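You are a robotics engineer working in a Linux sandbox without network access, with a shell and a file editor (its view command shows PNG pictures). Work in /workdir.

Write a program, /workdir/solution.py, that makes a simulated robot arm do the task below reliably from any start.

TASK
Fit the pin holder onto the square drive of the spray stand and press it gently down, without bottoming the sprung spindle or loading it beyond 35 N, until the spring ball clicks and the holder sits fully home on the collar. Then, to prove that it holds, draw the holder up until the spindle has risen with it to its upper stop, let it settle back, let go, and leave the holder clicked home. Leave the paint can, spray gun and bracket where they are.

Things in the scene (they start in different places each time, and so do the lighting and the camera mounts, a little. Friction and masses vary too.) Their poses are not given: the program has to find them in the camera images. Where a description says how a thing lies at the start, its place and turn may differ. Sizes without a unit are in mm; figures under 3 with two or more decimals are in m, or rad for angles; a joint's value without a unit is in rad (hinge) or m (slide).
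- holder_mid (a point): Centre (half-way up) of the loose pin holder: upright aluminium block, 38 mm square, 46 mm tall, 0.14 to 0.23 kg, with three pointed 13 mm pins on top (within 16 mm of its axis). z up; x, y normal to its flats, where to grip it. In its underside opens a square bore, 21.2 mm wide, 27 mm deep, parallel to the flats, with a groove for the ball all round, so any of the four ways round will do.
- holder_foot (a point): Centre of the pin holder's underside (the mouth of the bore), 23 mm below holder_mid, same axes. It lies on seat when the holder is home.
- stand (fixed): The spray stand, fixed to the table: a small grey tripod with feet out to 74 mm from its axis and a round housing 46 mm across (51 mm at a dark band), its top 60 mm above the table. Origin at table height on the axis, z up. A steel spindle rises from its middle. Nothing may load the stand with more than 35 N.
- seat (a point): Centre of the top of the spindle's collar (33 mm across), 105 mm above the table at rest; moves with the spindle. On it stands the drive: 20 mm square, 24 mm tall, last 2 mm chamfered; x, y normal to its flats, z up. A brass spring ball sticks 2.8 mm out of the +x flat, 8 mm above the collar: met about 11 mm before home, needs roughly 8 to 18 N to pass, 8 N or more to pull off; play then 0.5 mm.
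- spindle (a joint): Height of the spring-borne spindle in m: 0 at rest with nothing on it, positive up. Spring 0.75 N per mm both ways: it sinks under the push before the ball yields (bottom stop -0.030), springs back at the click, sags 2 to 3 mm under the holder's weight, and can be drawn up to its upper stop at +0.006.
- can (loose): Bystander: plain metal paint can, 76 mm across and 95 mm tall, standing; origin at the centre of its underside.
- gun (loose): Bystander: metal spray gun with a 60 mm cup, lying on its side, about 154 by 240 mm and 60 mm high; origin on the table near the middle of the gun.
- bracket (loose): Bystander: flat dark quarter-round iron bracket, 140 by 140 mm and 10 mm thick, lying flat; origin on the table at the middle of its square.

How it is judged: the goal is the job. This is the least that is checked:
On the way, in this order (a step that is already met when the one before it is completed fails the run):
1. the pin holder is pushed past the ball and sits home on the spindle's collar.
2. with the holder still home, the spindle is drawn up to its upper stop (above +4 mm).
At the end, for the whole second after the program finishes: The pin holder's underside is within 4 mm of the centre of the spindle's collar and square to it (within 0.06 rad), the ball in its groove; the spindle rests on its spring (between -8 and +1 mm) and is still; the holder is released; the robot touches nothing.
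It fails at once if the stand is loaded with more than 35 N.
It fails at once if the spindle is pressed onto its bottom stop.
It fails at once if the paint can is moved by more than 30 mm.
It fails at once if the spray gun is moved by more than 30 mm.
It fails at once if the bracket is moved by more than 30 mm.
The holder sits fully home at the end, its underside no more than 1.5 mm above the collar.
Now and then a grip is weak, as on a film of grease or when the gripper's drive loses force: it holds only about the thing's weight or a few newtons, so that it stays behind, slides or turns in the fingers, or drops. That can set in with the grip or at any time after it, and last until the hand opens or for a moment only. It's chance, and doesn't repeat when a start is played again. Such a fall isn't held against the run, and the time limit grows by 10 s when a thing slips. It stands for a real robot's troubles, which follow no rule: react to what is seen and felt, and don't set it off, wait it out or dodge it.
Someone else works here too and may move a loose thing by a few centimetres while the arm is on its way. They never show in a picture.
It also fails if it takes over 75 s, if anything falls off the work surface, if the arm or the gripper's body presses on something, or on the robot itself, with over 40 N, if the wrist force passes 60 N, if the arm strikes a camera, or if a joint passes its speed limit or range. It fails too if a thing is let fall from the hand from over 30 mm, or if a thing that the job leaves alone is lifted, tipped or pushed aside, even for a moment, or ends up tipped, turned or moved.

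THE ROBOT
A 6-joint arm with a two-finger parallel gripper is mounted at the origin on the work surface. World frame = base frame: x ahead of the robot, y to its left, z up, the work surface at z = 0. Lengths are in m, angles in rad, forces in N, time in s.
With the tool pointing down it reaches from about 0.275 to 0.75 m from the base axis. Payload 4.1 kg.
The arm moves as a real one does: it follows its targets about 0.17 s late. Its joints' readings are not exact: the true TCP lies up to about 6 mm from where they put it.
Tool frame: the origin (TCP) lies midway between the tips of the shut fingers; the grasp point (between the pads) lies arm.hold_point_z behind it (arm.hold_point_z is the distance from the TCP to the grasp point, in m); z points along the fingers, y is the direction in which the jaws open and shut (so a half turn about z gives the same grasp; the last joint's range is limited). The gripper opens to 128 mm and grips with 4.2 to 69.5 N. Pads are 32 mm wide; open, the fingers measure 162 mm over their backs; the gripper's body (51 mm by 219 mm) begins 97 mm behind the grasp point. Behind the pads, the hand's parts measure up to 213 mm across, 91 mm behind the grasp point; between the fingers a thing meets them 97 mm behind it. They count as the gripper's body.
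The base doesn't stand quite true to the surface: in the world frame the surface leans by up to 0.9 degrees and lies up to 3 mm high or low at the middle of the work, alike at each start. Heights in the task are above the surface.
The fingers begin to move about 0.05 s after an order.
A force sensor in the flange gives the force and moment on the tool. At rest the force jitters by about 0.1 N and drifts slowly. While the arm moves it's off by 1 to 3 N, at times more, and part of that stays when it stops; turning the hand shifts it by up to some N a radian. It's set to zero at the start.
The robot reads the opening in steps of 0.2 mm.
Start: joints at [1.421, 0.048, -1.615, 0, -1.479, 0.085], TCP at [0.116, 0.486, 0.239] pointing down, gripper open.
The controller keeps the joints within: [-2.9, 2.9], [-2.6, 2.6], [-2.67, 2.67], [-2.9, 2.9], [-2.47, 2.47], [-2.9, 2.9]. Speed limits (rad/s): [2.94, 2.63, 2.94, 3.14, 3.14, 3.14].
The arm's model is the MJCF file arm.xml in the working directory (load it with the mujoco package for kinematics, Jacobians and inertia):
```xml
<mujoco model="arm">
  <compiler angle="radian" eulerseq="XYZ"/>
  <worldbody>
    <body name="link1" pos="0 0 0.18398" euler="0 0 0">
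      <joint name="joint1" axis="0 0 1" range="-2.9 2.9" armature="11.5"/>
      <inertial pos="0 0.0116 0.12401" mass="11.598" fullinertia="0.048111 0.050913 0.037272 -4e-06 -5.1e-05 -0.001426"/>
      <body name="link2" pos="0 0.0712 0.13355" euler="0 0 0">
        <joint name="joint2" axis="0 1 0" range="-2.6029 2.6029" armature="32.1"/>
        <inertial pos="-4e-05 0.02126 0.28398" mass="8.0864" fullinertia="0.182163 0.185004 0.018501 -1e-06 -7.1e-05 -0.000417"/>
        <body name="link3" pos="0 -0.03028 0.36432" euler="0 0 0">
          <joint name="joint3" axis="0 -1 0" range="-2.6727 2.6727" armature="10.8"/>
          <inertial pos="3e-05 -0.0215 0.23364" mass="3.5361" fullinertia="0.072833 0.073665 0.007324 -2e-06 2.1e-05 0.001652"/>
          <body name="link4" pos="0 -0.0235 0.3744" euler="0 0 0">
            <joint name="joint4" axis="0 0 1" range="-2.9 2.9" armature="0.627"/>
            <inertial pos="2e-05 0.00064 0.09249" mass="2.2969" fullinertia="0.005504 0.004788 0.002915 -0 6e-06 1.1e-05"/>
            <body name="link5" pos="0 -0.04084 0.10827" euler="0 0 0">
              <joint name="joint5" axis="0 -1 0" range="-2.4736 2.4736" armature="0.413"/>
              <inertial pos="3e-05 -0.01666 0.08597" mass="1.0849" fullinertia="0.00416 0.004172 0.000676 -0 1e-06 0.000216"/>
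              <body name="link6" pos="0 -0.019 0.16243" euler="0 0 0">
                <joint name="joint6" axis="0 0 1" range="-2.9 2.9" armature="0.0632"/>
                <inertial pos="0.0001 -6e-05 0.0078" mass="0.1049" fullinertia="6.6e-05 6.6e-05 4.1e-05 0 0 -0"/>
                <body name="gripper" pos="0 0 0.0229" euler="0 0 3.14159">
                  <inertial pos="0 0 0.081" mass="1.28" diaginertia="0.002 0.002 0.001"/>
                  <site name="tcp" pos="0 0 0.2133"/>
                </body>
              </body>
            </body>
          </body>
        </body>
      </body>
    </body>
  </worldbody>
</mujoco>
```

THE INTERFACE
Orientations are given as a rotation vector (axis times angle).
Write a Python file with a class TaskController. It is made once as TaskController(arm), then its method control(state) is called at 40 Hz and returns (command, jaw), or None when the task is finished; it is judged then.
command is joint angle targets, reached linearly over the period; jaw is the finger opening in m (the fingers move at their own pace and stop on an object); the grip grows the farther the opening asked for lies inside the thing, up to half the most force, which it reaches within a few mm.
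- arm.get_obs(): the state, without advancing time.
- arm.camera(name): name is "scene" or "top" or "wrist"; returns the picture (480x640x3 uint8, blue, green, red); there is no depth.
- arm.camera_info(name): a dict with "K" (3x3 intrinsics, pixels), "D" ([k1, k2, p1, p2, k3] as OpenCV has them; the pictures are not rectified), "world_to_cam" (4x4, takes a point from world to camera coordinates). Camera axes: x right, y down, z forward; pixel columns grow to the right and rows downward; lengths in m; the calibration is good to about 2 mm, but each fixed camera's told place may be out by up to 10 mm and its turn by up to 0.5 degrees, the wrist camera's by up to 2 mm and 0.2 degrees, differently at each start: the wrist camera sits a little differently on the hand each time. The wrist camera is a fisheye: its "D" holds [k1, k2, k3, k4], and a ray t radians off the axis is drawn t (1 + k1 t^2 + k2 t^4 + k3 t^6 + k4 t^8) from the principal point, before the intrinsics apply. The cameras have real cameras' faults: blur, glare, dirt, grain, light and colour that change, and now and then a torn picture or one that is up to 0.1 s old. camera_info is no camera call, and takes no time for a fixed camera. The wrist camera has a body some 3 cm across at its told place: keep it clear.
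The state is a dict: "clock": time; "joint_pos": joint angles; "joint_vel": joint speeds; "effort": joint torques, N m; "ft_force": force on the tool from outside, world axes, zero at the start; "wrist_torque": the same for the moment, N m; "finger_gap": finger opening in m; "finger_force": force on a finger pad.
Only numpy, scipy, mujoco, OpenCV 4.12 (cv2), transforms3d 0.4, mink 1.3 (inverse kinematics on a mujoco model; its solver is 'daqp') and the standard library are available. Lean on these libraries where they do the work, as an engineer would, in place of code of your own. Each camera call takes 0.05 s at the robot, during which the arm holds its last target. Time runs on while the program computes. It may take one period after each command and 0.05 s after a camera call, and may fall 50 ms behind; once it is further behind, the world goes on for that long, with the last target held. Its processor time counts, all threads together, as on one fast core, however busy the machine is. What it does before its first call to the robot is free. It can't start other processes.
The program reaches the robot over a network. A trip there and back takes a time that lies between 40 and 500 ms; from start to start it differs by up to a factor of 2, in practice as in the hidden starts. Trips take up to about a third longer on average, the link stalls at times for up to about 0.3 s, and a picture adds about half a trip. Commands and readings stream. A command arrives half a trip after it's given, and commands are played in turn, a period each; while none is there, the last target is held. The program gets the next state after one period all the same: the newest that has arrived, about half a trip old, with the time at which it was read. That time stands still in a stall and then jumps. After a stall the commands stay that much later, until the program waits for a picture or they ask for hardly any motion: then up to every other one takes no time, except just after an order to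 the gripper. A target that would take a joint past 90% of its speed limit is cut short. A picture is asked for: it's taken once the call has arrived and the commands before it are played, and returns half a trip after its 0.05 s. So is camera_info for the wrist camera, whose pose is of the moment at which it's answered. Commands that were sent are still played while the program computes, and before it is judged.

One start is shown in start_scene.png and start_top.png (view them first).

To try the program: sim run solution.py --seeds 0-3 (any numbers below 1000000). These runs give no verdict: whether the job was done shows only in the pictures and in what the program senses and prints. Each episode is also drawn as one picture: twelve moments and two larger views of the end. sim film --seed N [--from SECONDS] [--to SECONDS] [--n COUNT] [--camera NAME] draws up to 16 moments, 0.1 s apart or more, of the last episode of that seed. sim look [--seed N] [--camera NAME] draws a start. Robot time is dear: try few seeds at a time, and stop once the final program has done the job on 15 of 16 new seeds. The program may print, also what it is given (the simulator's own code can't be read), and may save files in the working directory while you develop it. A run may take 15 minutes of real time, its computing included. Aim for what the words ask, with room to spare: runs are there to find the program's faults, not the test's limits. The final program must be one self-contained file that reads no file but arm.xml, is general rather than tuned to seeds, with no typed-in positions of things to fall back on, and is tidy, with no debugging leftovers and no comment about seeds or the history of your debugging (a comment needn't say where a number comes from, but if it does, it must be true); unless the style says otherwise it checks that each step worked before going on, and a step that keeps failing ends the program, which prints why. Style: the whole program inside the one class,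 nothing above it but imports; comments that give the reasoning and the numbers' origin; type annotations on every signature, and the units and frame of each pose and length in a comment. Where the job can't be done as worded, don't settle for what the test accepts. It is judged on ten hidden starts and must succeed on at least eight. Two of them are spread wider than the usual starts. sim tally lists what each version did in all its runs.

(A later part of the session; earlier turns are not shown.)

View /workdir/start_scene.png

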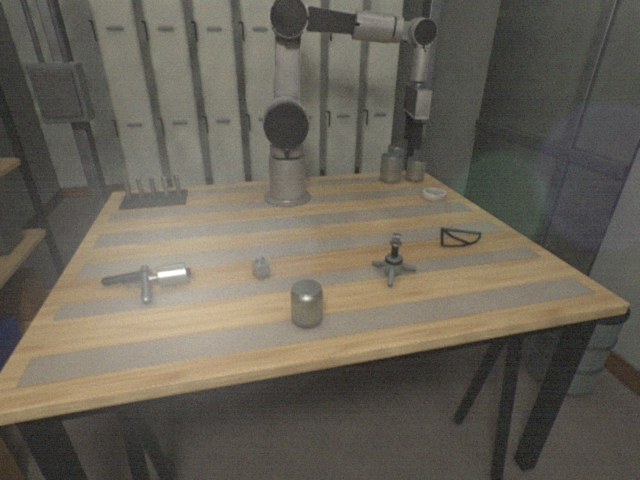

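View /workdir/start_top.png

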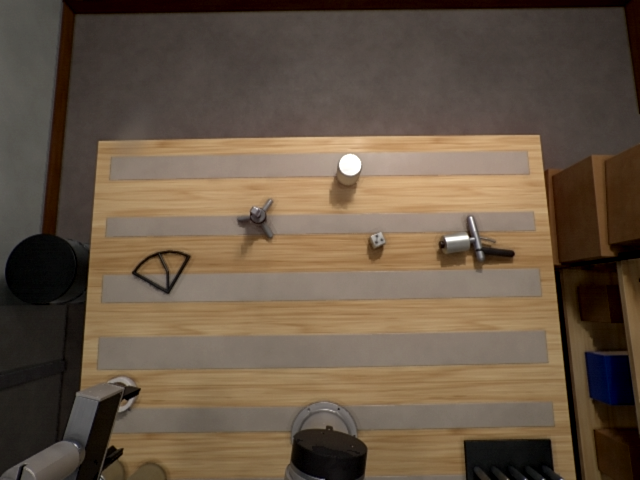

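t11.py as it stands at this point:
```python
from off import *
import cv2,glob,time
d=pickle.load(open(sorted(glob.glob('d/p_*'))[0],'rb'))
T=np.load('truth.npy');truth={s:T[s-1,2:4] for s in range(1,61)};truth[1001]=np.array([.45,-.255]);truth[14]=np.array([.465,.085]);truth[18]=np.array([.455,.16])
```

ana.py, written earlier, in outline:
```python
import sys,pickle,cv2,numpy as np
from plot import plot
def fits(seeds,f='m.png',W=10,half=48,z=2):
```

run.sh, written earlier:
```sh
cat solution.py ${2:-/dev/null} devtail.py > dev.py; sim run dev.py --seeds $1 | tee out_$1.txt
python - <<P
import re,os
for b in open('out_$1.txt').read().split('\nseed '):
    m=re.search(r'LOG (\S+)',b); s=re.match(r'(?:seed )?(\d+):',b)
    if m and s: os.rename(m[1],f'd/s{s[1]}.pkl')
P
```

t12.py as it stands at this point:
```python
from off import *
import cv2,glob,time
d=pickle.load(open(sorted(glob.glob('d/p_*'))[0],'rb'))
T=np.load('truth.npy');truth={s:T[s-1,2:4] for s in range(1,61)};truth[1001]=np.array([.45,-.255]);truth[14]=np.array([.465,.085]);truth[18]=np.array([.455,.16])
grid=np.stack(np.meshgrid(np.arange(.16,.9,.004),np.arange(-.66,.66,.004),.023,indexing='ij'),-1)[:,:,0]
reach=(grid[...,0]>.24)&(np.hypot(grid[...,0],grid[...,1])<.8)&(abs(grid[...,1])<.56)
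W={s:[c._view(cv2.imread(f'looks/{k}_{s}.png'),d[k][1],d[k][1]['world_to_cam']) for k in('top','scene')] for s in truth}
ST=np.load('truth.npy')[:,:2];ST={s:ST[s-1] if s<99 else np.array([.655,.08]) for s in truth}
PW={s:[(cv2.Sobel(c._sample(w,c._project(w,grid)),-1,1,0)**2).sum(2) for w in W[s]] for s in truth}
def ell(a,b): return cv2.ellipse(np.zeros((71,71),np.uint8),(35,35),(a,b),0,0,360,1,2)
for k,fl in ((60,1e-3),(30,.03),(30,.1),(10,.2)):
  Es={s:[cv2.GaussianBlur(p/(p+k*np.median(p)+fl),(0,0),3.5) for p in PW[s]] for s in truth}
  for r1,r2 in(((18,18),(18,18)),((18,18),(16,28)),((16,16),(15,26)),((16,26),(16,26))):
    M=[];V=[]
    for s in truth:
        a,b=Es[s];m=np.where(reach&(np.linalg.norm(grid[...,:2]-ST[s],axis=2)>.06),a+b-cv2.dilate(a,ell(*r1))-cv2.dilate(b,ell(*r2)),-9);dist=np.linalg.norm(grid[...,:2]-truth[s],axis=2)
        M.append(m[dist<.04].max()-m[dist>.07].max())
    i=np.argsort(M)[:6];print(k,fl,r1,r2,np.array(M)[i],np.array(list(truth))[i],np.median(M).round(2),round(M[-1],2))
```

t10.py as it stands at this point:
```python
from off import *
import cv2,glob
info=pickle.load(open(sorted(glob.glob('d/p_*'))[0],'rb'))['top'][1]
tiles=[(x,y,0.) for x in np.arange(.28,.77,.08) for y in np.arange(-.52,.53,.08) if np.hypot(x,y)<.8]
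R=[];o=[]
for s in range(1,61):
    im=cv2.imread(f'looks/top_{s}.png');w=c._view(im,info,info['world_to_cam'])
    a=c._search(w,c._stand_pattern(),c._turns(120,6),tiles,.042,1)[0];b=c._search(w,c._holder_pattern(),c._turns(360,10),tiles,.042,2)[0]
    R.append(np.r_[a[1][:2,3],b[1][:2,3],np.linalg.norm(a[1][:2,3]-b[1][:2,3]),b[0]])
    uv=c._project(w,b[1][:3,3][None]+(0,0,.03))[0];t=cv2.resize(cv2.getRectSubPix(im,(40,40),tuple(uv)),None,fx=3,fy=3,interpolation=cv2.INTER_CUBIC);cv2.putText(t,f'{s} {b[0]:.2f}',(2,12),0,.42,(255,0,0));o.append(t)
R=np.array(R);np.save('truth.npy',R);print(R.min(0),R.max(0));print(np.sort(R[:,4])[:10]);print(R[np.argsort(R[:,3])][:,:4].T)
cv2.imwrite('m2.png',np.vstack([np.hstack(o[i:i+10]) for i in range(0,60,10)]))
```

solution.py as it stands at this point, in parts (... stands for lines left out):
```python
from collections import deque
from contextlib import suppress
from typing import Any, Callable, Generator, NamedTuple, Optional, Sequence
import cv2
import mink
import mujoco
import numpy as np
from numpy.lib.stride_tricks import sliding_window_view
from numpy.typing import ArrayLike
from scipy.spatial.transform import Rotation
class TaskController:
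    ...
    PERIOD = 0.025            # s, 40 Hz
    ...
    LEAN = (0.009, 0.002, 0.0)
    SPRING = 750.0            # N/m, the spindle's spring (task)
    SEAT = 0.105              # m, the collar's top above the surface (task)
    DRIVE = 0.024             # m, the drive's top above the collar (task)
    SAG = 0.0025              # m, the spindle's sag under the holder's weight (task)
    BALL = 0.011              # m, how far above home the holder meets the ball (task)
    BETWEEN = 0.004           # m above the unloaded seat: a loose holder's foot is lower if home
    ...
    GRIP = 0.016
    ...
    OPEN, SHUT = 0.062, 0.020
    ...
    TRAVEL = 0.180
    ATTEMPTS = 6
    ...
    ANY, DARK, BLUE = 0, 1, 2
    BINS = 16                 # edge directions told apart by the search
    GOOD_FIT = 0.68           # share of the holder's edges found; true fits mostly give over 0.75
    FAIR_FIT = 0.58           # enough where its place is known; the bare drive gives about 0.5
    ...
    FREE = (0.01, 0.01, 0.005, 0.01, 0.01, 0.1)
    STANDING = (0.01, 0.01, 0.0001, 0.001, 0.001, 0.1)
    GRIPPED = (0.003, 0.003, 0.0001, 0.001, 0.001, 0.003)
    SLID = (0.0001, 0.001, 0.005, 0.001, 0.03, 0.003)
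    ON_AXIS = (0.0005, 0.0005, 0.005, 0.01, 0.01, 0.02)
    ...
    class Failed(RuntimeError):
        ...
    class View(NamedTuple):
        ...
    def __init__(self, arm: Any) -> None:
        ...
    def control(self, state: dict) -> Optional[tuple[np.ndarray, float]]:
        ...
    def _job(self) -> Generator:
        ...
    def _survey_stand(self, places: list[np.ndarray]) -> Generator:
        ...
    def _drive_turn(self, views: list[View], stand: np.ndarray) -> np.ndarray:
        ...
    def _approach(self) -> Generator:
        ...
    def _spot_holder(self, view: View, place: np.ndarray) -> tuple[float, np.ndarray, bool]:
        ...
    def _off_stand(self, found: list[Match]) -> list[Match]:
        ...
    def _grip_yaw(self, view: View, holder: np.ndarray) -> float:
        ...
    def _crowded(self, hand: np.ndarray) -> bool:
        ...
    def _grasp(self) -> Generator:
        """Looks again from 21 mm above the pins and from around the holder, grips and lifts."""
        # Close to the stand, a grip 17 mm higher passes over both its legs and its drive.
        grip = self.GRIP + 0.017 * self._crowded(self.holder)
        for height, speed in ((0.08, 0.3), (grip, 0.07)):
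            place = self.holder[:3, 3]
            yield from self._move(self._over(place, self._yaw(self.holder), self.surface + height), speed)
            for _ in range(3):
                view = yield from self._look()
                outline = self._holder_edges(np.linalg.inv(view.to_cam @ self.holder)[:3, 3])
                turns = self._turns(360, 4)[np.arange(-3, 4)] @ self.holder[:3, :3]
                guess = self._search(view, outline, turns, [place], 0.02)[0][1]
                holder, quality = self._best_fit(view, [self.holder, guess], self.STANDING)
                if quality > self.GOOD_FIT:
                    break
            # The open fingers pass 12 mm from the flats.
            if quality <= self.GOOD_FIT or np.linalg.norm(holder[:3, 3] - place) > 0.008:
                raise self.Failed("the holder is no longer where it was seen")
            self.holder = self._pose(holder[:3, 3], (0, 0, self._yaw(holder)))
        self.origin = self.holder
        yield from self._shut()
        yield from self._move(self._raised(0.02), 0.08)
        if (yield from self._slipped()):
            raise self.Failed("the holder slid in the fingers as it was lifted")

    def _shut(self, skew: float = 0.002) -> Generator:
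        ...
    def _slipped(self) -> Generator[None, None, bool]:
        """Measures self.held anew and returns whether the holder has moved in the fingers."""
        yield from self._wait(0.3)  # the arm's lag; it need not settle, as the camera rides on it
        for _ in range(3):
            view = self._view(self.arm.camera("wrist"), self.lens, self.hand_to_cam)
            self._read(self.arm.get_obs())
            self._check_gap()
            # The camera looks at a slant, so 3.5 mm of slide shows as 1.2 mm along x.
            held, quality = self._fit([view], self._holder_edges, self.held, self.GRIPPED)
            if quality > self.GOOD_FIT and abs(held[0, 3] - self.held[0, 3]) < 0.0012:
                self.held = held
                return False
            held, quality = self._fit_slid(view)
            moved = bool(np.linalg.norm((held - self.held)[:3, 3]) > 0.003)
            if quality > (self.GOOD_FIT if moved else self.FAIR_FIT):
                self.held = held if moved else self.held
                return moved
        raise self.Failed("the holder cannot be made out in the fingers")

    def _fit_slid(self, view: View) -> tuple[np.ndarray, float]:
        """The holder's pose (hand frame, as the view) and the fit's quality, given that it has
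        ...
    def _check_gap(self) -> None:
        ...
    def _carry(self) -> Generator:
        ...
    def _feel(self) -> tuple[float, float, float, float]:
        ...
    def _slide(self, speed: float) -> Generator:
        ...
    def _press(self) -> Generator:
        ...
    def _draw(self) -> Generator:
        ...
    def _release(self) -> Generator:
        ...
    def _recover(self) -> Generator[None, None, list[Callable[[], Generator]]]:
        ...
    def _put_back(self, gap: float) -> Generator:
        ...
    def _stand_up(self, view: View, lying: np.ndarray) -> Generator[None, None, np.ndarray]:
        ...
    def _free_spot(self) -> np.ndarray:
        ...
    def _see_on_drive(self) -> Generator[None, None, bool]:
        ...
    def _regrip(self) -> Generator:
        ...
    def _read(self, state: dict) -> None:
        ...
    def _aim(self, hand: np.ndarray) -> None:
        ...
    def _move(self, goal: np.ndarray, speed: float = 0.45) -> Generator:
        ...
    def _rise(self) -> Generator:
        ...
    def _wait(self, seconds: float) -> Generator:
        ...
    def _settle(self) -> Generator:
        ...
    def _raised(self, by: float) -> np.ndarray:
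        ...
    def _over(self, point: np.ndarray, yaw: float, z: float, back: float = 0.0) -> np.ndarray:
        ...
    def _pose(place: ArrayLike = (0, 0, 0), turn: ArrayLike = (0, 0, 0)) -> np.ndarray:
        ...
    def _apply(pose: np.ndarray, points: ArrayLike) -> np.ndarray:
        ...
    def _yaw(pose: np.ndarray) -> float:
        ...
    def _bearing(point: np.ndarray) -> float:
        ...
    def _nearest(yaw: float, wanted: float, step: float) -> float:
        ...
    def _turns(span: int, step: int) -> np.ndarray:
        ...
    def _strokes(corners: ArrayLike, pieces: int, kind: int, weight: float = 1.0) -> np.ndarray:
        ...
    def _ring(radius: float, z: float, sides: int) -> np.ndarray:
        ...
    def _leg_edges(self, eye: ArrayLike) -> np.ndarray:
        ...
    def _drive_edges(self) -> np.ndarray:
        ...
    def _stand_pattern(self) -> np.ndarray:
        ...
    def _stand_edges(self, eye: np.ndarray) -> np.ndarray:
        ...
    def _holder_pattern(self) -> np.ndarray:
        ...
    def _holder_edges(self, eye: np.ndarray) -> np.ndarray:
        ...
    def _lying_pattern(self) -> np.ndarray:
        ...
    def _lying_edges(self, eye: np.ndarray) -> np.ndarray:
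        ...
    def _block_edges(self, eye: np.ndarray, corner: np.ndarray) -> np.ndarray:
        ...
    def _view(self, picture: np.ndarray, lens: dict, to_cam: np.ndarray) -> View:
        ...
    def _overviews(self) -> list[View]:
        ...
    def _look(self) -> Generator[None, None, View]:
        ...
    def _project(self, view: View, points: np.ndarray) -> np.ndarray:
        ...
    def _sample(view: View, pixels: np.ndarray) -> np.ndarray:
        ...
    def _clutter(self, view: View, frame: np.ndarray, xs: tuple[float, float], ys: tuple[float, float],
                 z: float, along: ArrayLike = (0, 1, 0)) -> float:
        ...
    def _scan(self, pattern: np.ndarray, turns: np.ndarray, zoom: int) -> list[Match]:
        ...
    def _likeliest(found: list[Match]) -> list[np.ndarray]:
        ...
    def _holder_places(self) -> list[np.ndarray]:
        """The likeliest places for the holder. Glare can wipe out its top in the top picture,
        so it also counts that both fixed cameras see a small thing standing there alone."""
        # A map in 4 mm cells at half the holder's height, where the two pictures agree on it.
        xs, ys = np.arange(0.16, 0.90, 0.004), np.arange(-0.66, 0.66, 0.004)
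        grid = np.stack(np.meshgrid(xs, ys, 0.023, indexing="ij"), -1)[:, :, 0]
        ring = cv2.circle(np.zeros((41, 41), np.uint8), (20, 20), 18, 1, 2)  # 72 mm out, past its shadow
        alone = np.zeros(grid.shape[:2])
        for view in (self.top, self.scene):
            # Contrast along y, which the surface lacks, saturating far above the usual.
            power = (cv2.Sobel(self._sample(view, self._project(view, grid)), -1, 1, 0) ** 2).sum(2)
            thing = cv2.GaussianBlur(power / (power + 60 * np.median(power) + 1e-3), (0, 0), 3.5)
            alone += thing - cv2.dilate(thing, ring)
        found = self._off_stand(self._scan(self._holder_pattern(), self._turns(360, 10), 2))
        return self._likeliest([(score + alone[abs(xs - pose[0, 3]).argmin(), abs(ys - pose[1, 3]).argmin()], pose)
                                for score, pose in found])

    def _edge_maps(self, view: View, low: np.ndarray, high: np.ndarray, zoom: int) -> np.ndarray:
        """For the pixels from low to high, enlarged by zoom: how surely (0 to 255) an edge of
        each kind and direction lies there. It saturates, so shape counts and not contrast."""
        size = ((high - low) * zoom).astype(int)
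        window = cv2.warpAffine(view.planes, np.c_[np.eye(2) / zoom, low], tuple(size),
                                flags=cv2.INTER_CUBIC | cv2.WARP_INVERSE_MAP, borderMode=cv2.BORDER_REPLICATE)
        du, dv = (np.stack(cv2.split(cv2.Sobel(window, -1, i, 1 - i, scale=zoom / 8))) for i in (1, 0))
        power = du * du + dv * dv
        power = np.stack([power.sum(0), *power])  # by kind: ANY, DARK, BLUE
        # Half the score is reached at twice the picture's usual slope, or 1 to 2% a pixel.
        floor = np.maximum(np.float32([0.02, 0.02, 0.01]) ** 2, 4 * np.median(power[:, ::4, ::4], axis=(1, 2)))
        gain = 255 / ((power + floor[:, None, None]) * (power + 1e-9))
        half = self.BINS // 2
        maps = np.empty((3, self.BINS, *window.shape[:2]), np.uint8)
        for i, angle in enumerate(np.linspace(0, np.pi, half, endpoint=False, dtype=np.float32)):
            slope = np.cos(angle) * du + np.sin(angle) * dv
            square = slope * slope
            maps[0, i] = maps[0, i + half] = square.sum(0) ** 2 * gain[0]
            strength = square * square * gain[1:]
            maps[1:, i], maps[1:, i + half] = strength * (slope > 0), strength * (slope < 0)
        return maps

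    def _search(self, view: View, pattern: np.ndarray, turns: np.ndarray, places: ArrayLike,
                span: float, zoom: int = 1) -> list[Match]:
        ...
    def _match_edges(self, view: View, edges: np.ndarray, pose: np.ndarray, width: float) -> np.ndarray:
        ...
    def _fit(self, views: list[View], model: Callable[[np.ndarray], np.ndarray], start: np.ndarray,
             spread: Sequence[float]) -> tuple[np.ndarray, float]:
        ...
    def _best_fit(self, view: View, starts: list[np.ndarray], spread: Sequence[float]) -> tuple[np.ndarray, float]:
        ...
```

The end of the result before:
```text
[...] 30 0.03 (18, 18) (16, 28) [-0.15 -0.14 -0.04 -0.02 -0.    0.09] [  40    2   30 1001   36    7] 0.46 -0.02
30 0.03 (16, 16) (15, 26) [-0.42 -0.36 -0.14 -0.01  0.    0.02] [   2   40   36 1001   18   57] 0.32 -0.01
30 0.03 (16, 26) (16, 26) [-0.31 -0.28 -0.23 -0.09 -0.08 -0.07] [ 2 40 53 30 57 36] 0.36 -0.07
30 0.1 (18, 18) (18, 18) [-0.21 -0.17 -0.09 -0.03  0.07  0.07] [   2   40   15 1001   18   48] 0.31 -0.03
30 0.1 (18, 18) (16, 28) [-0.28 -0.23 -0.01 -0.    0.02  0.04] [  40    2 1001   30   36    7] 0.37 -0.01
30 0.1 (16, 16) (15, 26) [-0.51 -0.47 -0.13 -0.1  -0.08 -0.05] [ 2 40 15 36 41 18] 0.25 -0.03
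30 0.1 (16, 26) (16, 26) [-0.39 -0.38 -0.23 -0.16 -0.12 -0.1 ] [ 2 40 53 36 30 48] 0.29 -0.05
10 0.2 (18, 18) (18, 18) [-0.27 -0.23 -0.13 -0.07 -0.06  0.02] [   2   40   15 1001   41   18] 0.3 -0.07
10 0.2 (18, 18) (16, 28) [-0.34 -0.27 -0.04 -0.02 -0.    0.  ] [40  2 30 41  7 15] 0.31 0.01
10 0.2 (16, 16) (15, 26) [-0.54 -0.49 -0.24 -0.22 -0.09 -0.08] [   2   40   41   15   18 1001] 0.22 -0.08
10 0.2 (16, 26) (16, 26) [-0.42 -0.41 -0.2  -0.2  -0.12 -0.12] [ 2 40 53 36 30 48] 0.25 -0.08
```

```bash
cd /workdir && python - <<'E'
s=open('solution.py').read()
a=s.index("        found = self._off_stand(self._scan(self._holder_pattern()");b=s.index("    def _edge_maps(")
s=s[:a]+'''        found = self._scan(self._holder_pattern(), self._turns(360, 10), 2)
        # The map's peaks within reach count too, with the pattern's score on mere clutter.
        peaks = grid[alone == cv2.dilate(alone, np.ones((25, 25), np.uint8))]
        found += [(0.5, self._pose((x, y, 0))) for x, y, _ in peaks if x > 0.26 and np.hypot(x, y) < 0.78]
        return self._likeliest([(score + alone[abs(xs - pose[0, 3]).argmin(), abs(ys - pose[1, 3]).argmin()], pose)
                                for score, pose in self._off_stand(found)])

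'''+s[b:]
open('solution.py','w').write(s)
E
cat >> t11.py <<'E'
for s in truth:
    c.top,c.scene=[c._view(cv2.imread(f'looks/{k}_{s}.png'),d[k][1],d[k][1]['world_to_cam']) for k in('top','scene')]
    c.seat=c._pose(c._likeliest(c._scan(c._stand_pattern(),c._turns(120,6),1))[0]);t=time.time()
    D=[np.linalg.norm(p[:2]-truth[s]) for p in c._holder_places()]
    if D[0]>.02: print(s,np.round(D,3))
    # glare test: paint out the holder in the top picture
    im=cv2.imread(f'looks/top_{s}.png').astype(np.float32);uv=c._project(c.top,np.r_[truth[s],.03][None])[0]
    yy,xx=np.mgrid[:480,:640];im+=(400*np.exp(-((xx-uv[0])**2+(yy-uv[1])**2)/2/45**2))[...,None]
    c.top=c._view(im.clip(0,255).astype(np.uint8),d['top'][1],d['top'][1]['world_to_cam'])
    D=[np.linalg.norm(p[:2]-truth[s]) for p in c._holder_places()]
    if D[0]>.05: print('   glare',s,np.round(D,3))
print(time.time()-t)
E
python t11.py
```

```text
2 [0.3  0.01 0.41]
   glare 2 [0.3  0.41 0.05]
   glare 3 [0.86 0.12 0.65]
   glare 4 [0.62 0.32 0.01]
   glare 5 [0.28 0.04 0.09]
7 [0.99 0.   0.17]
   glare 7 [0.99 0.02 0.23]
   glare 11 [0.55 0.02 0.31]
   glare 12 [0.25 0.24 0.25]
   glare 13 [0.88 0.03 0.26]
   glare 14 [0.37 0.03 0.24]
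   glare 15 [0.95 0.01 0.71]
   glare 16 [0.86 0.05 0.23]
   glare 17 [0.42 0.02 0.73]
   glare 18 [0.06 0.81 0.45]
20 [0.02 0.25 0.21]
   glare 20 [0.09 0.22 0.72]
   glare 24 [0.49 0.01 0.31]
   glare 25 [0.41 0.06 0.23]
   glare 27 [0.87 0.02 0.22]
   glare 28 [0.48 0.07 0.74]
   glare 30 [0.71 0.11 0.73]
   glare 31 [0.71 0.52 0.01]
   glare 32 [0.74 0.09 0.52]
   glare 33 [0.76 0.04 0.36]
34 [0.02 0.57 0.26]
   glare 35 [0.98 0.02 0.23]
   glare 36 [0.82 0.07 0.52]
   glare 37 [0.52 0.03 0.79]
   glare 38 [0.54 0.02 0.68]
   glare 40 [0.84 0.57 0.05]
   glare 41 [0.27 0.02 0.15]
   glare 42 [0.55 0.03 0.27]
   glare 43 [0.38 0.04 0.94]
46 [0.02 0.6  0.27]
   glare 46 [0.06 0.6  0.27]
   glare 48 [0.68 0.05 0.25]
   glare 49 [0.59 0.02 0.27]
   glare 50 [0.6  0.01 0.52]
   glare 51 [0.82 0.07 0.34]
   glare 52 [0.11 0.02 0.21]
   glare 53 [1.   0.04 0.23]
   glare 54 [0.05 0.49 0.44]
   glare 57 [0.06 0.53 0.23]
59 [0.94 0.02 0.2 ]
   glare 59 [0.1  0.07 0.23]
   glare 60 [0.05 0.92 0.47]
1001 [0.02 0.13 0.18]
   glare 1001 [0.07 0.32 0.26]
0.5667300224304199
```

```bash
cd /workdir && python - <<'E'
s=open('solution.py').read()
a='''        found += [(0.5, self._pose((x, y, 0))) for x, y, _ in peaks if x > 0.26 and np.hypot(x, y) < 0.78]
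'''
assert a in s
s=s.replace(a,'''        found += [(0.45, self._pose((x, y, 0))) for x, y, _ in peaks
                  if x > 0.28 and abs(y) < 0.52 and np.hypot(x, y) < 0.78]
''')
open('solution.py','w').write(s)
E
python t11.py | awk '!/glare/||1' | head -50; awk 'length>120' solution.py
```

```bash
cd /workdir && sim run solution.py --seeds 1001
```

```text
2 [0.3  0.   0.41]
   glare 2 [0.3  0.41 0.05]
   glare 3 [0.12 0.65 0.31]
   glare 4 [0.32 0.01 0.41]
   glare 5 [0.28 0.04 0.09]
   glare 12 [0.25 0.24 0.25]
   glare 14 [0.37 0.03 0.24]
   glare 17 [0.72 0.02 0.25]
   glare 18 [0.06 0.33 0.13]
20 [0.02 0.25 0.21]
   glare 20 [0.09 0.22 0.72]
   glare 24 [0.31 0.01 0.65]
   glare 25 [0.06 0.23 0.23]
   glare 28 [0.07 0.74 0.59]
   glare 30 [0.11 0.24 0.5 ]
   glare 32 [0.09 0.52 0.26]
   glare 36 [0.07 0.26 0.69]
   glare 40 [0.57 0.05 0.69]
   glare 41 [0.27 0.02 0.38]
46 [0.02 0.27 0.4 ]
   glare 46 [0.06 0.27 0.25]
   glare 48 [0.68 0.05 0.25]
   glare 51 [0.07 0.34 0.22]
   glare 52 [0.11 0.02 0.21]
   glare 54 [0.05 0.49 0.44]
   glare 57 [0.06 0.23 0.29]
59 [0.02 0.2  0.17]
   glare 59 [0.1  0.07 0.23]
   glare 60 [0.05 0.74 0.58]
1001 [0.02 0.13 0.18]
   glare 1001 [0.07 0.32 0.26]
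0.8199481964111328
```

```text
seed 1001: ran (36.23 s, 0.48 s of it while the program computed)
  peaks (forces smoothed over 0.04 s; joint_speed as a share of its limit): {'wrist_N': 10.17, 'joint_speed': 0.62}; upsets: ['holder was moved 31 mm at 9.0 s']
  printed:
    Home on the collar, +0.0 mm from where it was expected, after 12.1 N at most.
    At the upper stop, 7.8 mm up, it holds 6.6 N.
    Done: the holder is clicked home and let go.
seed 1001 drawn, picture: /workdir/pics/film_38_1001.png
1 run
```

```bash
cd /workdir && sim run solution.py --seeds 2000-2003
```

```text
seed 2000: ran (39.2 s, 0.43 s of it while the program computed)
  peaks (forces smoothed over 0.04 s; joint_speed as a share of its limit): {'wrist_N': 10.07, 'joint_speed': 0.68}; upsets: ['holder was moved 18 mm at 1.5 s']
  printed:
    Attempt 1 failed: the holder is no longer where it was seen.
    Home on the collar, +0.9 mm from where it was expected, after 12.2 N at most.
    At the upper stop, 7.8 mm up, it holds 6.9 N.
    Done: the holder is clicked home and let go.
seed 2001: ran (34.36 s, 0.36 s of it while the program computed)
  peaks (forces smoothed over 0.04 s; joint_speed as a share of its limit): {'wrist_N': 8.69, 'joint_speed': 0.52}
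  printed:
    Home on the collar, +0.0 mm from where it was expected, after 10.7 N at most.
    At the upper stop, 7.9 mm up, it holds 6.3 N.
    Done: the holder is clicked home and let go.
seed 2002: ran (35.18 s, 0.36 s of it while the program computed)
  peaks (forces smoothed over 0.04 s; joint_speed as a share of its limit): {'wrist_N': 9.84, 'joint_speed': 0.64}
  printed:
    Home on the collar, +0.6 mm from where it was expected, after 12.0 N at most.
    At the upper stop, 7.4 mm up, it holds 7.9 N.
    Done: the holder is clicked home and let go.
seed 2003: ran (33.77 s, 0.42 s of it while the program computed)
  peaks (forces smoothed over 0.04 s; joint_speed as a share of its limit): {'wrist_N': 9.32, 'joint_speed': 0.62}
  printed:
    Home on the collar, +1.4 mm from where it was expected, after 10.3 N at most.
    At the upper stop, 7.1 mm up, it holds 6.1 N.
    Done: the holder is clicked home and let go.
seed 2000 drawn, picture: /workdir/pics/film_42_2000.png
seed 2001 drawn, picture: /workdir/pics/film_42_2001.png
seed 2002 drawn, picture: /workdir/pics/film_42_2002.png
seed 2003 drawn, picture: /workdir/pics/film_42_2003.png
4 run
```

View /workdir/pics/film_42_2000.png

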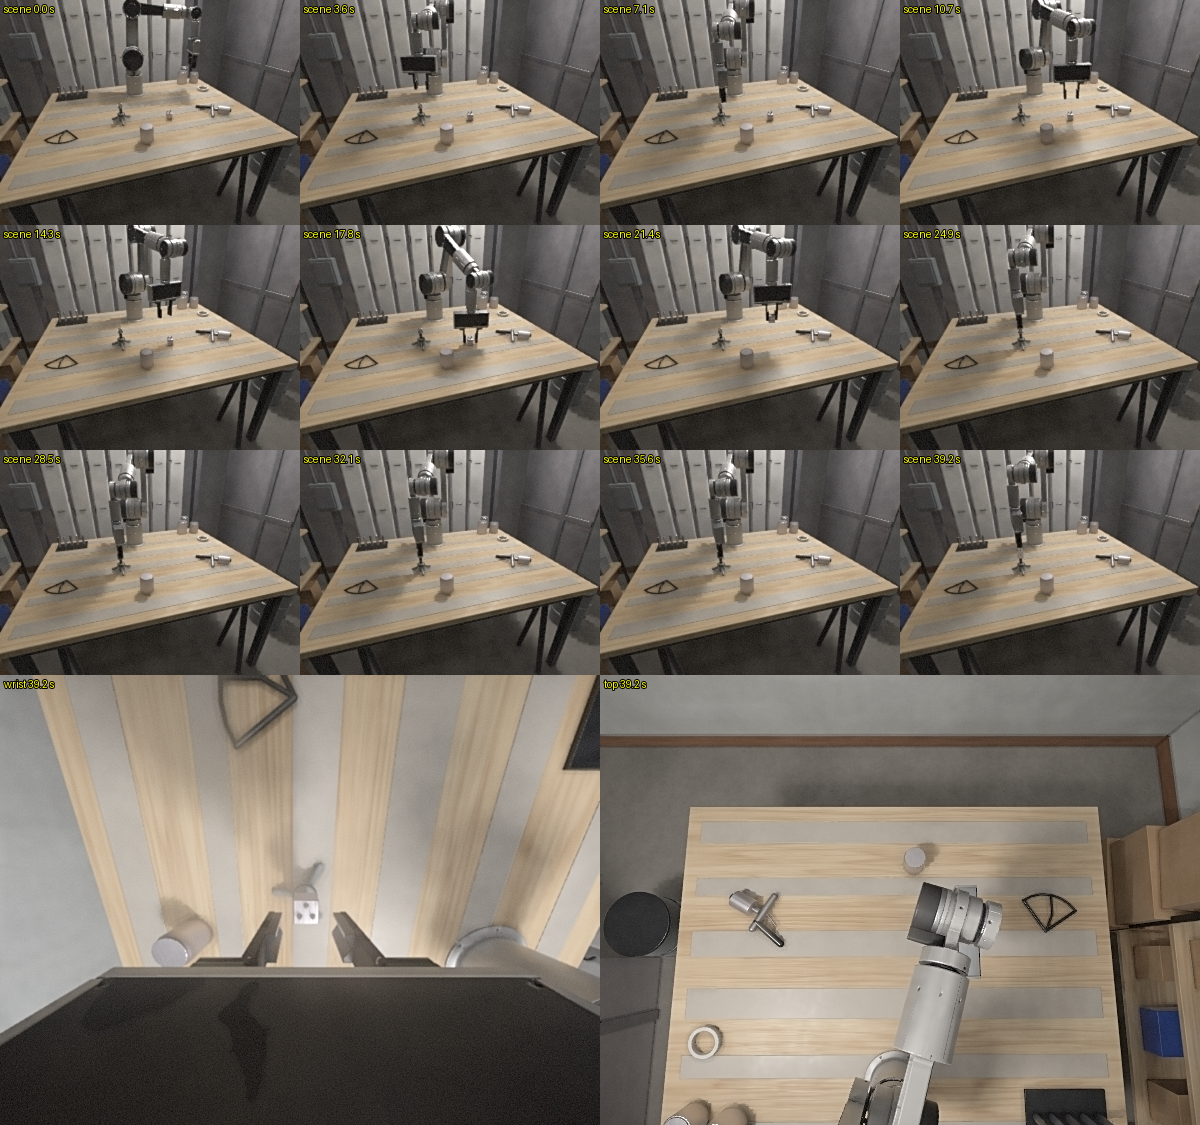

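```bash
cd /workdir && sim run solution.py --seeds 2004-2007
```

```text
seed 2004: ran (33.19 s, 0.38 s of it while the program computed)
  peaks (forces smoothed over 0.04 s; joint_speed as a share of its limit): {'wrist_N': 9.3, 'joint_speed': 0.64}; upsets: ['holder was moved 35 mm at 1.9 s']
  printed:
    Home on the collar, +3.6 mm from where it was expected, after 11.2 N at most.
    At the upper stop, 7.0 mm up, it holds 6.7 N.
    Done: the holder is clicked home and let go.
seed 2005: ran (33.04 s, 0.37 s of it while the program computed)
  peaks (forces smoothed over 0.04 s; joint_speed as a share of its limit): {'wrist_N': 9.01, 'joint_speed': 0.62}; upsets: ['holder was moved 27 mm at 8.0 s']
  printed:
    Home on the collar, +0.2 mm from where it was expected, after 10.6 N at most.
    At the upper stop, 7.5 mm up, it holds 6.9 N.
    Done: the holder is clicked home and let go.
seed 2006: ran (34.12 s, 0.42 s of it while the program computed)
  peaks (forces smoothed over 0.04 s; joint_speed as a share of its limit): {'wrist_N': 10.52, 'joint_speed': 0.62}; upsets: ['holder was moved 24 mm at 7.8 s']
  printed:
    Home on the collar, +0.5 mm from where it was expected, after 12.9 N at most.
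    At the upper stop, 7.1 mm up, it holds 6.7 N.
    Done: the holder is clicked home and let go.
seed 2007: ran (48.43 s, 0.4 s of it while the program computed)
  peaks (forces smoothed over 0.04 s; joint_speed as a share of its limit): {'wrist_N': 10.81, 'joint_speed': 0.64}; upsets: ['holder was moved 34 mm at 1.6 s']
  printed:
    Attempt 1 failed: the holder is no longer where it was seen.
    Attempt 2 failed: the holder slid in the fingers as it was lifted.
    Home on the collar, +0.9 mm from where it was expected, after 12.6 N at most.
    At the upper stop, 7.1 mm up, it holds 6.4 N.
    Done: the holder is clicked home and let go.
seed 2004 drawn, picture: /workdir/pics/film_46_2004.png
seed 2005 drawn, picture: /workdir/pics/film_46_2005.png
seed 2006 drawn, picture: /workdir/pics/film_46_2006.png
seed 2007 drawn, picture: /workdir/pics/film_46_2007.png
4 run
```

```bash
cd /workdir && bash run.sh 2007 && python -c "
import ana;ana.fits([2007],W=6,z=2,half=52)"
```

View /workdir/m.png

```text
seed 2007: ran (56.43 s, 0.38 s of it while the program computed)
  peaks (forces smoothed over 0.04 s; joint_speed as a share of its limit): {'wrist_N': 10.09, 'joint_speed': 0.63}; upsets: ['holder was moved 34 mm at 1.6 s']
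  printed:
    3.4   fit FREE 0.84 [492.3, -241.6, -3.5, 13.1, -0.1, 0.5] 0.84
    6.9   fit FREE 0.84 [492.7, -241.2, -3.0, 12.9, -0.1, 0.1] 0.27
    6.9 seat [492.6, -241.4, 102.0, -77.1, 0.0, 0.0] -0.0030
    9.5   fit STANDING 0.77 [474.9, 104.9, -3.0, 53.3, 0.0, 0.0] 0.69
    11.8   fit STANDING 0.74 [475.6, 103.4, -3.0, 58.1, -0.0, -0.0] 0.62
    13.8   fit STANDING 0.67 [475.6, 103.0, -3.0, 57.4, 0.0, -0.0] 0.57
    14.2   fit STANDING 0.63 [475.5, 103.0, -3.0, 56.6, 0.0, 0.0] 0.56
    14.5   fit STANDING 0.61 [475.6, 103.0, -3.0, 57.0, 0.0, 0.0] 0.57
    Attempt 1 failed: the holder is no longer where it was seen.
    14.5 _recover
    16.9   fit STANDING 0.85 [476.0, 105.4, -3.0, 57.8, 0.0, 0.0] 0.67
    19.3   fit STANDING 0.66 [475.6, 103.0, -3.0, 59.1, 0.0, -0.0] 0.61
    19.5   fit STANDING 0.71 [475.9, 103.6, -3.0, 58.5, 0.0, 0.0] 0.62
    21.6   fit STANDING 0.63 [475.8, 103.1, -3.0, 57.7, 0.0, -0.0] 0.56
    21.9   fit STANDING 0.68 [475.7, 102.9, -3.0, 57.1, 0.0, -0.0] 0.56
    23.4   fit GRIPPED 0.79 [0.8, -0.7, -16.0, -0.0, -0.0, -0.0] 
    23.4   fit SLID 0.68 [-0.6, -1.1, -19.4, -0.0, -0.1, -0.0] 0.69
    23.5   fit GRIPPED 0.80 [0.8, -0.6, -16.0, -0.0, -0.0, -0.0] 
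    23.5   fit SLID 0.66 [-0.6, -1.1, -19.7, -0.0, -0.2, -0.0] 0.69
    23.7   fit GRIPPED 0.78 [0.8, -0.6, -16.0, -0.0, -0.0, -0.0] 
    23.7   fit SLID 0.66 [-0.6, -1.1, -19.9, -0.0, -0.4, -0.0] 0.69
    Attempt 2 failed: the holder cannot be made out in the fingers.
    23.7 _recover
    24.2   fit GRIPPED 0.80 [0.8, -0.6, -16.0, -0.0, -0.0, -0.0] 
    24.2   fit SLID 0.68 [-0.6, -1.1, -19.9, -0.0, -0.3, 0.0] 0.70
    24.2 _put_back
    27.2   fit STANDING 0.73 [476.1, 101.2, -3.0, 56.2, -0.0, -0.0] 0.62
    29.3   fit STANDING 0.68 [475.9, 100.5, -3.0, 54.7, 0.0, -0.0] 0.53
    30.8   fit GRIPPED 0.79 [0.8, -0.7, -16.0, -0.0, -0.0, -0.0] 
    30.8   fit SLID 0.67 [-0.7, -1.1, -19.1, -0.0, 0.1, -0.0] 0.67
    31.0   fit GRIPPED 0.80 [0.8, -0.7, -16.0, -0.0, -0.0, -0.0] 
    31.0   fit SLID 0.68 [-0.7, -1.1, -19.1, -0.0, 0.1, -0.0] 0.67
    Attempt 3 failed: the holder slid in the fingers as it was lifted.
    31.0 _recover
    31.4   fit GRIPPED 0.71 [-0.4, -1.1, -19.1, -0.1, 0.1, -0.0] 
    31.4 _put_back
    34.3   fit STANDING 0.72 [476.4, 98.8, -3.0, 52.4, 0.0, -0.0] 0.61
    36.3   fit STANDING 0.68 [476.8, 97.9, -3.0, 53.2, 0.0, -0.0] 0.59
    37.9   fit GRIPPED 0.72 [0.6, -0.6, -16.0, 0.0, -0.0, 0.0] 
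    40.4   fit GRIPPED 0.83 [0.8, -0.3, -16.0, 0.1, -0.0, 0.0] 
    47.0   fit GRIPPED 0.92 [0.7, -0.3, -16.0, 0.1, -0.0, 0.0] 
    Home on the collar, +0.9 mm from where it was expected, after 12.5 N at most.
    47.0 PRESS peak 12.72 side 4.52 home 0.0005 seat shift [-0.11  0.9 ]
    At the upper stop, 7.2 mm up, it holds 6.4 N.
    53.2 DRAW peak -6.59 side 2.48 top 0.0079 level 0.0004
    53.9   fit ON_AXIS 0.90 [493.7, -241.4, 101.5, 13.9, -0.1, 0.6] 
    55.0 END [0.4, 0.2, -0.6, 90.9, -0.1, 0.6]
    Done: the holder is clicked home and let go.
    LOG d/r_46653.pkl
seed 2007 drawn, picture: /workdir/pics/film_47_2007.png
1 run
```

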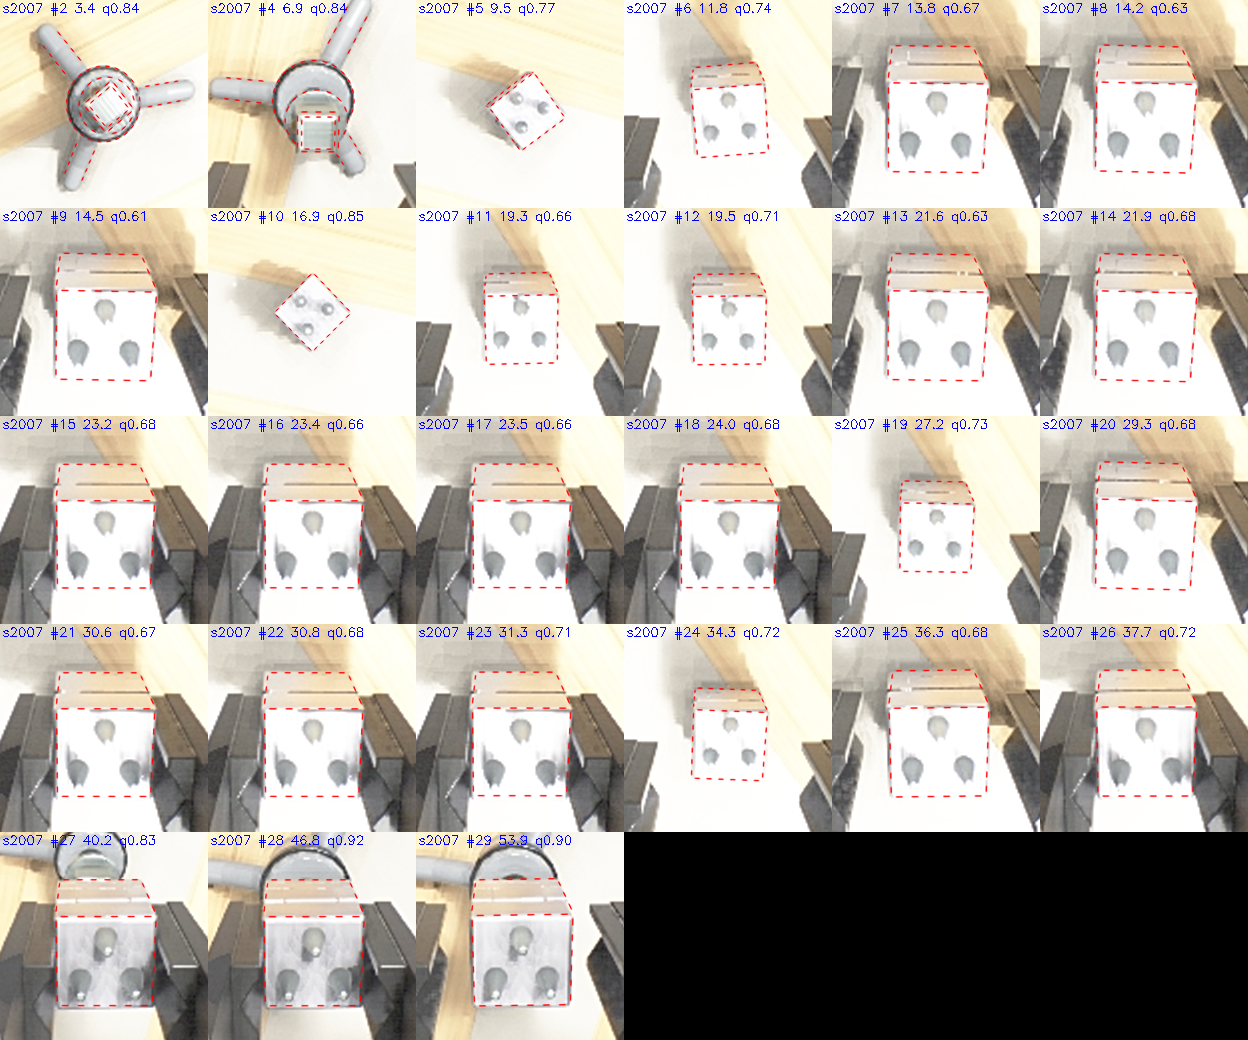

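```bash
cd /workdir && python - <<'E'
import pickle,glob
for f in sorted(glob.glob('d/s*.pkl')):
    try: N=pickle.load(open(f,'rb'))[3]
    except Exception as e: continue
    for a,b in zip(N,N[1:]):
        if 'GRIPPED' in a and 'SLID' in b: print(f,a,'|',b)
E
bash run.sh 2000 | head -30 && python -c "
import ana;ana.fits([2000],W=6,z=2,half=52)"
```

```text
d/s12.pkl 14.6   fit GRIPPED 0.55 [3.6, 0.5, -16.3, -0.0, 0.0, -0.0]  | 14.6   fit SLID 0.88 [-1.8, 1.3, -32.3, 0.0, 2.1, -0.0] 0.62
d/s12.pkl 15.2   fit GRIPPED 0.92 [-0.5, 1.0, -32.3, 0.0, 2.1, 0.0]  | 15.2   fit SLID 0.92 [-0.8, 0.7, -34.0, -0.0, 1.3, 0.0] 0.65
d/s15.pkl 23.3   fit GRIPPED 0.72 [-2.0, 3.5, -16.5, -0.0, 0.0, 0.0]  | 23.3   fit SLID 0.88 [1.1, 3.2, -6.1, 0.0, 1.0, 0.0] 0.61
d/s16.pkl 23.9   fit GRIPPED 0.64 [-0.6, 1.5, -16.0, -0.0, -0.0, 0.0]  | 23.9   fit SLID 0.80 [0.8, 2.1, 1.1, -0.0, -2.8, -0.0] 0.51
d/s16.pkl 27.6   fit GRIPPED 0.62 [0.2, 1.2, -15.8, -0.0, 0.0, 0.0]  | 27.6   fit SLID 0.64 [0.1, 1.7, -28.2, 0.0, 2.5, -0.0] 0.40
d/s16.pkl 29.8   fit GRIPPED 0.39 [3.8, 1.0, -15.7, 0.1, -7.0, 0.0]  | 29.8   fit SLID 0.63 [0.5, 1.8, -18.5, -0.0, 2.4, -0.0] 0.44
d/s16.pkl 33.2   fit GRIPPED 0.65 [-0.1, 1.4, -16.2, -0.0, 0.0, 0.0]  | 33.2   fit SLID 0.66 [-0.1, 1.8, -28.1, -0.0, 2.7, -0.0] 0.43
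d/s16.pkl 43.4   fit GRIPPED 0.54 [0.7, 1.3, -16.2, -0.0, -0.0, -0.0]  | 43.4   fit SLID 0.64 [0.1, 0.9, -18.5, -0.0, -1.4, -0.0] 0.41
d/s19.pkl 25.8   fit GRIPPED 0.58 [0.9, 2.8, -16.0, -0.1, 0.0, -0.0]  | 25.8   fit SLID 0.89 [-0.7, 2.5, -5.6, 0.0, -1.9, 0.0] 0.63
d/s19.pkl 33.5   fit GRIPPED 0.73 [2.6, 2.7, -16.2, -0.1, -0.0, -0.0]  | 33.5   fit SLID 0.89 [0.6, 2.2, -25.6, 0.0, -1.8, 0.0] 0.61
d/s2007.pkl 23.4   fit GRIPPED 0.79 [0.8, -0.7, -16.0, -0.0, -0.0, -0.0]  | 23.4   fit SLID 0.68 [-0.6, -1.1, -19.4, -0.0, -0.1, -0.0] 0.69
d/s2007.pkl 23.5   fit GRIPPED 0.80 [0.8, -0.6, -16.0, -0.0, -0.0, -0.0]  | 23.5   fit SLID 0.66 [-0.6, -1.1, -19.7, -0.0, -0.2, -0.0] 0.69
d/s2007.pkl 23.7   fit GRIPPED 0.78 [0.8, -0.6, -16.0, -0.0, -0.0, -0.0]  | 23.7   fit SLID 0.66 [-0.6, -1.1, -19.9, -0.0, -0.4, -0.0] 0.69
d/s2007.pkl 24.2   fit GRIPPED 0.80 [0.8, -0.6, -16.0, -0.0, -0.0, -0.0]  | 24.2   fit SLID 0.68 [-0.6, -1.1, -19.9, -0.0, -0.3, 0.0] 0.70
d/s2007.pkl 30.8   fit GRIPPED 0.79 [0.8, -0.7, -16.0, -0.0, -0.0, -0.0]  | 30.8   fit SLID 0.67 [-0.7, -1.1, -19.1, -0.0, 0.1, -0.0] 0.67
d/s2007.pkl 31.0   fit GRIPPED 0.80 [0.8, -0.7, -16.0, -0.0, -0.0, -0.0]  | 31.0   fit SLID 0.68 [-0.7, -1.1, -19.1, -0.0, 0.1, -0.0] 0.67
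d/s21.pkl 22.9   fit GRIPPED 0.67 [-3.6, 1.6, -16.1, 0.1, -0.0, 0.0]  | 22.9   fit SLID 0.77 [-1.0, 1.2, -7.0, 0.0, 1.3, -0.0] 0.64
d/s21.pkl 31.1   fit GRIPPED 0.78 [2.9, 2.0, -16.3, 0.0, -0.0, -0.0]  | 31.1   fit SLID 0.89 [1.2, 1.0, -23.7, -0.0, 0.4, 0.0] 0.63
d/s23.pkl 43.9   fit GRIPPED 0.68 [0.1, -0.0, -16.0, -0.0, 0.0, -0.0]  | 43.9   fit SLID 0.88 [0.1, 0.5, -14.4, 0.0, 1.4, 0.0] 0.54
seed 2000: ran (34.64 s, 0.38 s of it while the program computed)
  peaks (forces smoothed over 0.04 s; joint_speed as a share of its limit): {'wrist_N': 10.08, 'joint_speed': 0.68}; upsets: ['holder was moved 18 mm at 1.5 s']
  printed:
    3.2   fit FREE 0.82 [465.1, -172.5, -1.9, 0.8, 0.1, 0.9] 0.76
    6.9   fit FREE 0.77 [465.8, -174.9, -0.8, 0.8, -0.0, -0.3] 0.30
    6.9 seat [465.7, -174.2, 104.2, -89.2, 0.0, 0.0] -0.0008
    9.7   fit STANDING 0.94 [543.3, 140.5, -0.8, -11.5, 0.0, 0.0] 0.75
    11.9   fit STANDING 0.64 [542.6, 141.2, -0.8, -14.7, -0.0, 0.0] 0.67
    12.1   fit STANDING 0.66 [543.2, 140.6, -0.8, -12.4, -0.0, -0.0] 0.67
    12.4   fit STANDING 0.75 [543.0, 140.9, -0.8, -13.3, -0.0, -0.0] 0.67
    14.6   fit STANDING 0.73 [542.5, 140.4, -0.9, -12.2, -0.0, -0.0] 0.64
    16.3   fit GRIPPED 0.75 [0.1, 1.1, -16.1, 0.0, 0.0, -0.0] 
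    18.4   fit GRIPPED 0.63 [-0.1, 1.3, -16.1, 0.0, 0.0, -0.0] 
    18.4   fit SLID 0.77 [0.1, 0.9, -18.1, -0.0, -2.3, -0.0] 0.67
    24.9   fit GRIPPED 0.59 [0.0, 1.3, -16.1, -0.0, -0.0, -0.0] 
    24.9   fit SLID 0.78 [0.1, 0.9, -18.1, -0.0, -2.2, 0.0] 0.64
    Home on the collar, +1.2 mm from where it was expected, after 12.0 N at most.
    24.9 PRESS peak 12.30 side 6.01 home 0.0009 seat shift [-0.09  1.12]
    At the upper stop, 7.3 mm up, it holds 6.6 N.
    31.4 DRAW peak -6.73 side 3.35 top 0.0083 level 0.0009
    32.1   fit ON_AXIS 0.78 [466.6, -173.6, 100.9, -0.1, -0.2, -1.2] 
    33.2 END [-0.4, -0.2, -3.3, 89.1, -0.2, -1.2]
    Done: the holder is clicked home and let go.
    LOG d/r_69432.pkl
seed 2000 drawn, picture: /workdir/pics/film_48_2000.png
1 run
```

```bash
cd /workdir && cp solution.py v18.py && python - <<'E'
s=open('solution.py').read()
def rep(a,b,n=1):
    global s
    assert s.count(a)==n,(a,s.count(a));s=s.replace(a,b)
rep('''                if quality > self.GOOD_FIT:
                    break
            # The open fingers pass 12 mm from the flats.
            if quality <= self.GOOD_FIT or np.linalg.norm(holder[:3, 3] - place) > 0.008:
                raise''','''                shift = np.linalg.norm(holder[:3, 3] - place)
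                # Glare may wipe out two edges; the rest will do if they are where they were.
                seen = quality > (self.FAIR_FIT if shift < 0.003 else self.GOOD_FIT)
                if seen:
                    break
            if not seen or shift > 0.008:  # the open fingers pass 12 mm from the flats
                raise''')
rep('''            held, quality = self._fit([view], self._holder_edges, self.held, self.GRIPPED)
            if quality > self.GOOD_FIT and abs(held[0, 3] - self.held[0, 3]) < 0.0012:
                self.held = held
                return False
            held, quality = self._fit_slid(view)
            moved = bool(np.linalg.norm((held - self.held)[:3, 3]) > 0.003)
            if quality > (self.GOOD_FIT if moved else self.FAIR_FIT):
                self.held = held if moved else self.held
                return moved
''','''            held, quality = self._fit([view], self._holder_edges, self.held, self.GRIPPED)
            if quality <= self.GOOD_FIT or abs(held[0, 3] - self.held[0, 3]) > 0.0012:
                slid, rival = self._fit_slid(view)
                moved = bool(np.linalg.norm((slid - self.held)[:3, 3]) > 0.003)
                if rival > quality - 0.03:  # a real slide explains the picture no worse
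                    if rival <= (self.GOOD_FIT if moved else self.FAIR_FIT):
                        continue
                    self.held = slid if moved else self.held
                    return moved
            if quality > self.FAIR_FIT:
                self.held = held
                return False
''')
open('solution.py','w').write(s)
E
sed -n '/def _slipped/,/cannot be made out/p' solution.py; awk 'length>120' solution.py
```

```text
    def _slipped(self) -> Generator[None, None, bool]:
        """Measures self.held anew and returns whether the holder has moved in the fingers."""
        yield from self._wait(0.3)  # the arm's lag; it need not settle, as the camera rides on it
        for _ in range(3):
            view = self._view(self.arm.camera("wrist"), self.lens, self.hand_to_cam)
            self._read(self.arm.get_obs())
            self._check_gap()
            # The camera looks at a slant, so 3.5 mm of slide shows as 1.2 mm along x.
            held, quality = self._fit([view], self._holder_edges, self.held, self.GRIPPED)
            if quality <= self.GOOD_FIT or abs(held[0, 3] - self.held[0, 3]) > 0.0012:
                slid, rival = self._fit_slid(view)
                moved = bool(np.linalg.norm((slid - self.held)[:3, 3]) > 0.003)
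                if rival > quality - 0.03:  # a real slide explains the picture no worse
                    if rival <= (self.GOOD_FIT if moved else self.FAIR_FIT):
                        continue
                    self.held = slid if moved else self.held
                    return moved
            if quality > self.FAIR_FIT:
                self.held = held
                return False
        raise self.Failed("the holder cannot be made out in the fingers")
```

```bash
cd /workdir && python - <<'E'
s=open('solution.py').read()
def rep(a,b,n=1):
    global s
    assert s.count(a)==n,(a,s.count(a));s=s.replace(a,b)
rep('''            if quality <= self.GOOD_FIT or abs(held[0, 3] - self.held[0, 3]) > 0.0012:
''','''            shifted = abs(held[0, 3] - self.held[0, 3]) > 0.0012
            if shifted or quality <= self.GOOD_FIT:
''')
rep('''            if quality > self.FAIR_FIT:
                self.held = held
''','''            if quality > (self.GOOD_FIT if shifted else self.FAIR_FIT):
                self.held = held
''')
open('solution.py','w').write(s)
E
sim run solution.py --seeds 2007,3000-3002
```

```text
seed 2007: ran (34.07 s, 0.42 s of it while the program computed)
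  peaks (forces smoothed over 0.04 s; joint_speed as a share of its limit): {'wrist_N': 10.47, 'joint_speed': 0.64}; upsets: ['holder was moved 34 mm at 1.6 s']
  printed:
    Home on the collar, +1.1 mm from where it was expected, after 12.8 N at most.
    At the upper stop, 6.7 mm up, it holds 7.5 N.
    Done: the holder is clicked home and let go.
seed 3000: ran (34.62 s, 0.37 s of it while the program computed)
  peaks (forces smoothed over 0.04 s; joint_speed as a share of its limit): {'wrist_N': 8.83, 'joint_speed': 0.63}; upsets: ['holder was moved 17 mm at 1.6 s']
  printed:
    Home on the collar, +0.9 mm from where it was expected, after 11.0 N at most.
    At the upper stop, 6.7 mm up, it holds 6.7 N.
    Done: the holder is clicked home and let go.
seed 3001: ran (34.18 s, 0.34 s of it while the program computed)
  peaks (forces smoothed over 0.04 s; joint_speed as a share of its limit): {'wrist_N': 8.9, 'joint_speed': 0.65}
  printed:
    Home on the collar, +4.3 mm from where it was expected, after 11.2 N at most.
    At the upper stop, 7.1 mm up, it holds 6.6 N.
    Done: the holder is clicked home and let go.
seed 3002: ran (35.47 s, 0.52 s of it while the program computed)
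  peaks (forces smoothed over 0.04 s; joint_speed as a share of its limit): {'wrist_N': 9.84, 'joint_speed': 0.7}
  printed:
    Home on the collar, +1.0 mm from where it was expected, after 11.5 N at most.
    At the upper stop, 7.4 mm up, it holds 7.1 N.
    Done: the holder is clicked home and let go.
seed 2007 drawn, picture: /workdir/pics/film_52_2007.png
seed 3000 drawn, picture: /workdir/pics/film_52_3000.png
seed 3001 drawn, picture: /workdir/pics/film_52_3001.png
seed 3002 drawn, picture: /workdir/pics/film_52_3002.png
4 run
```

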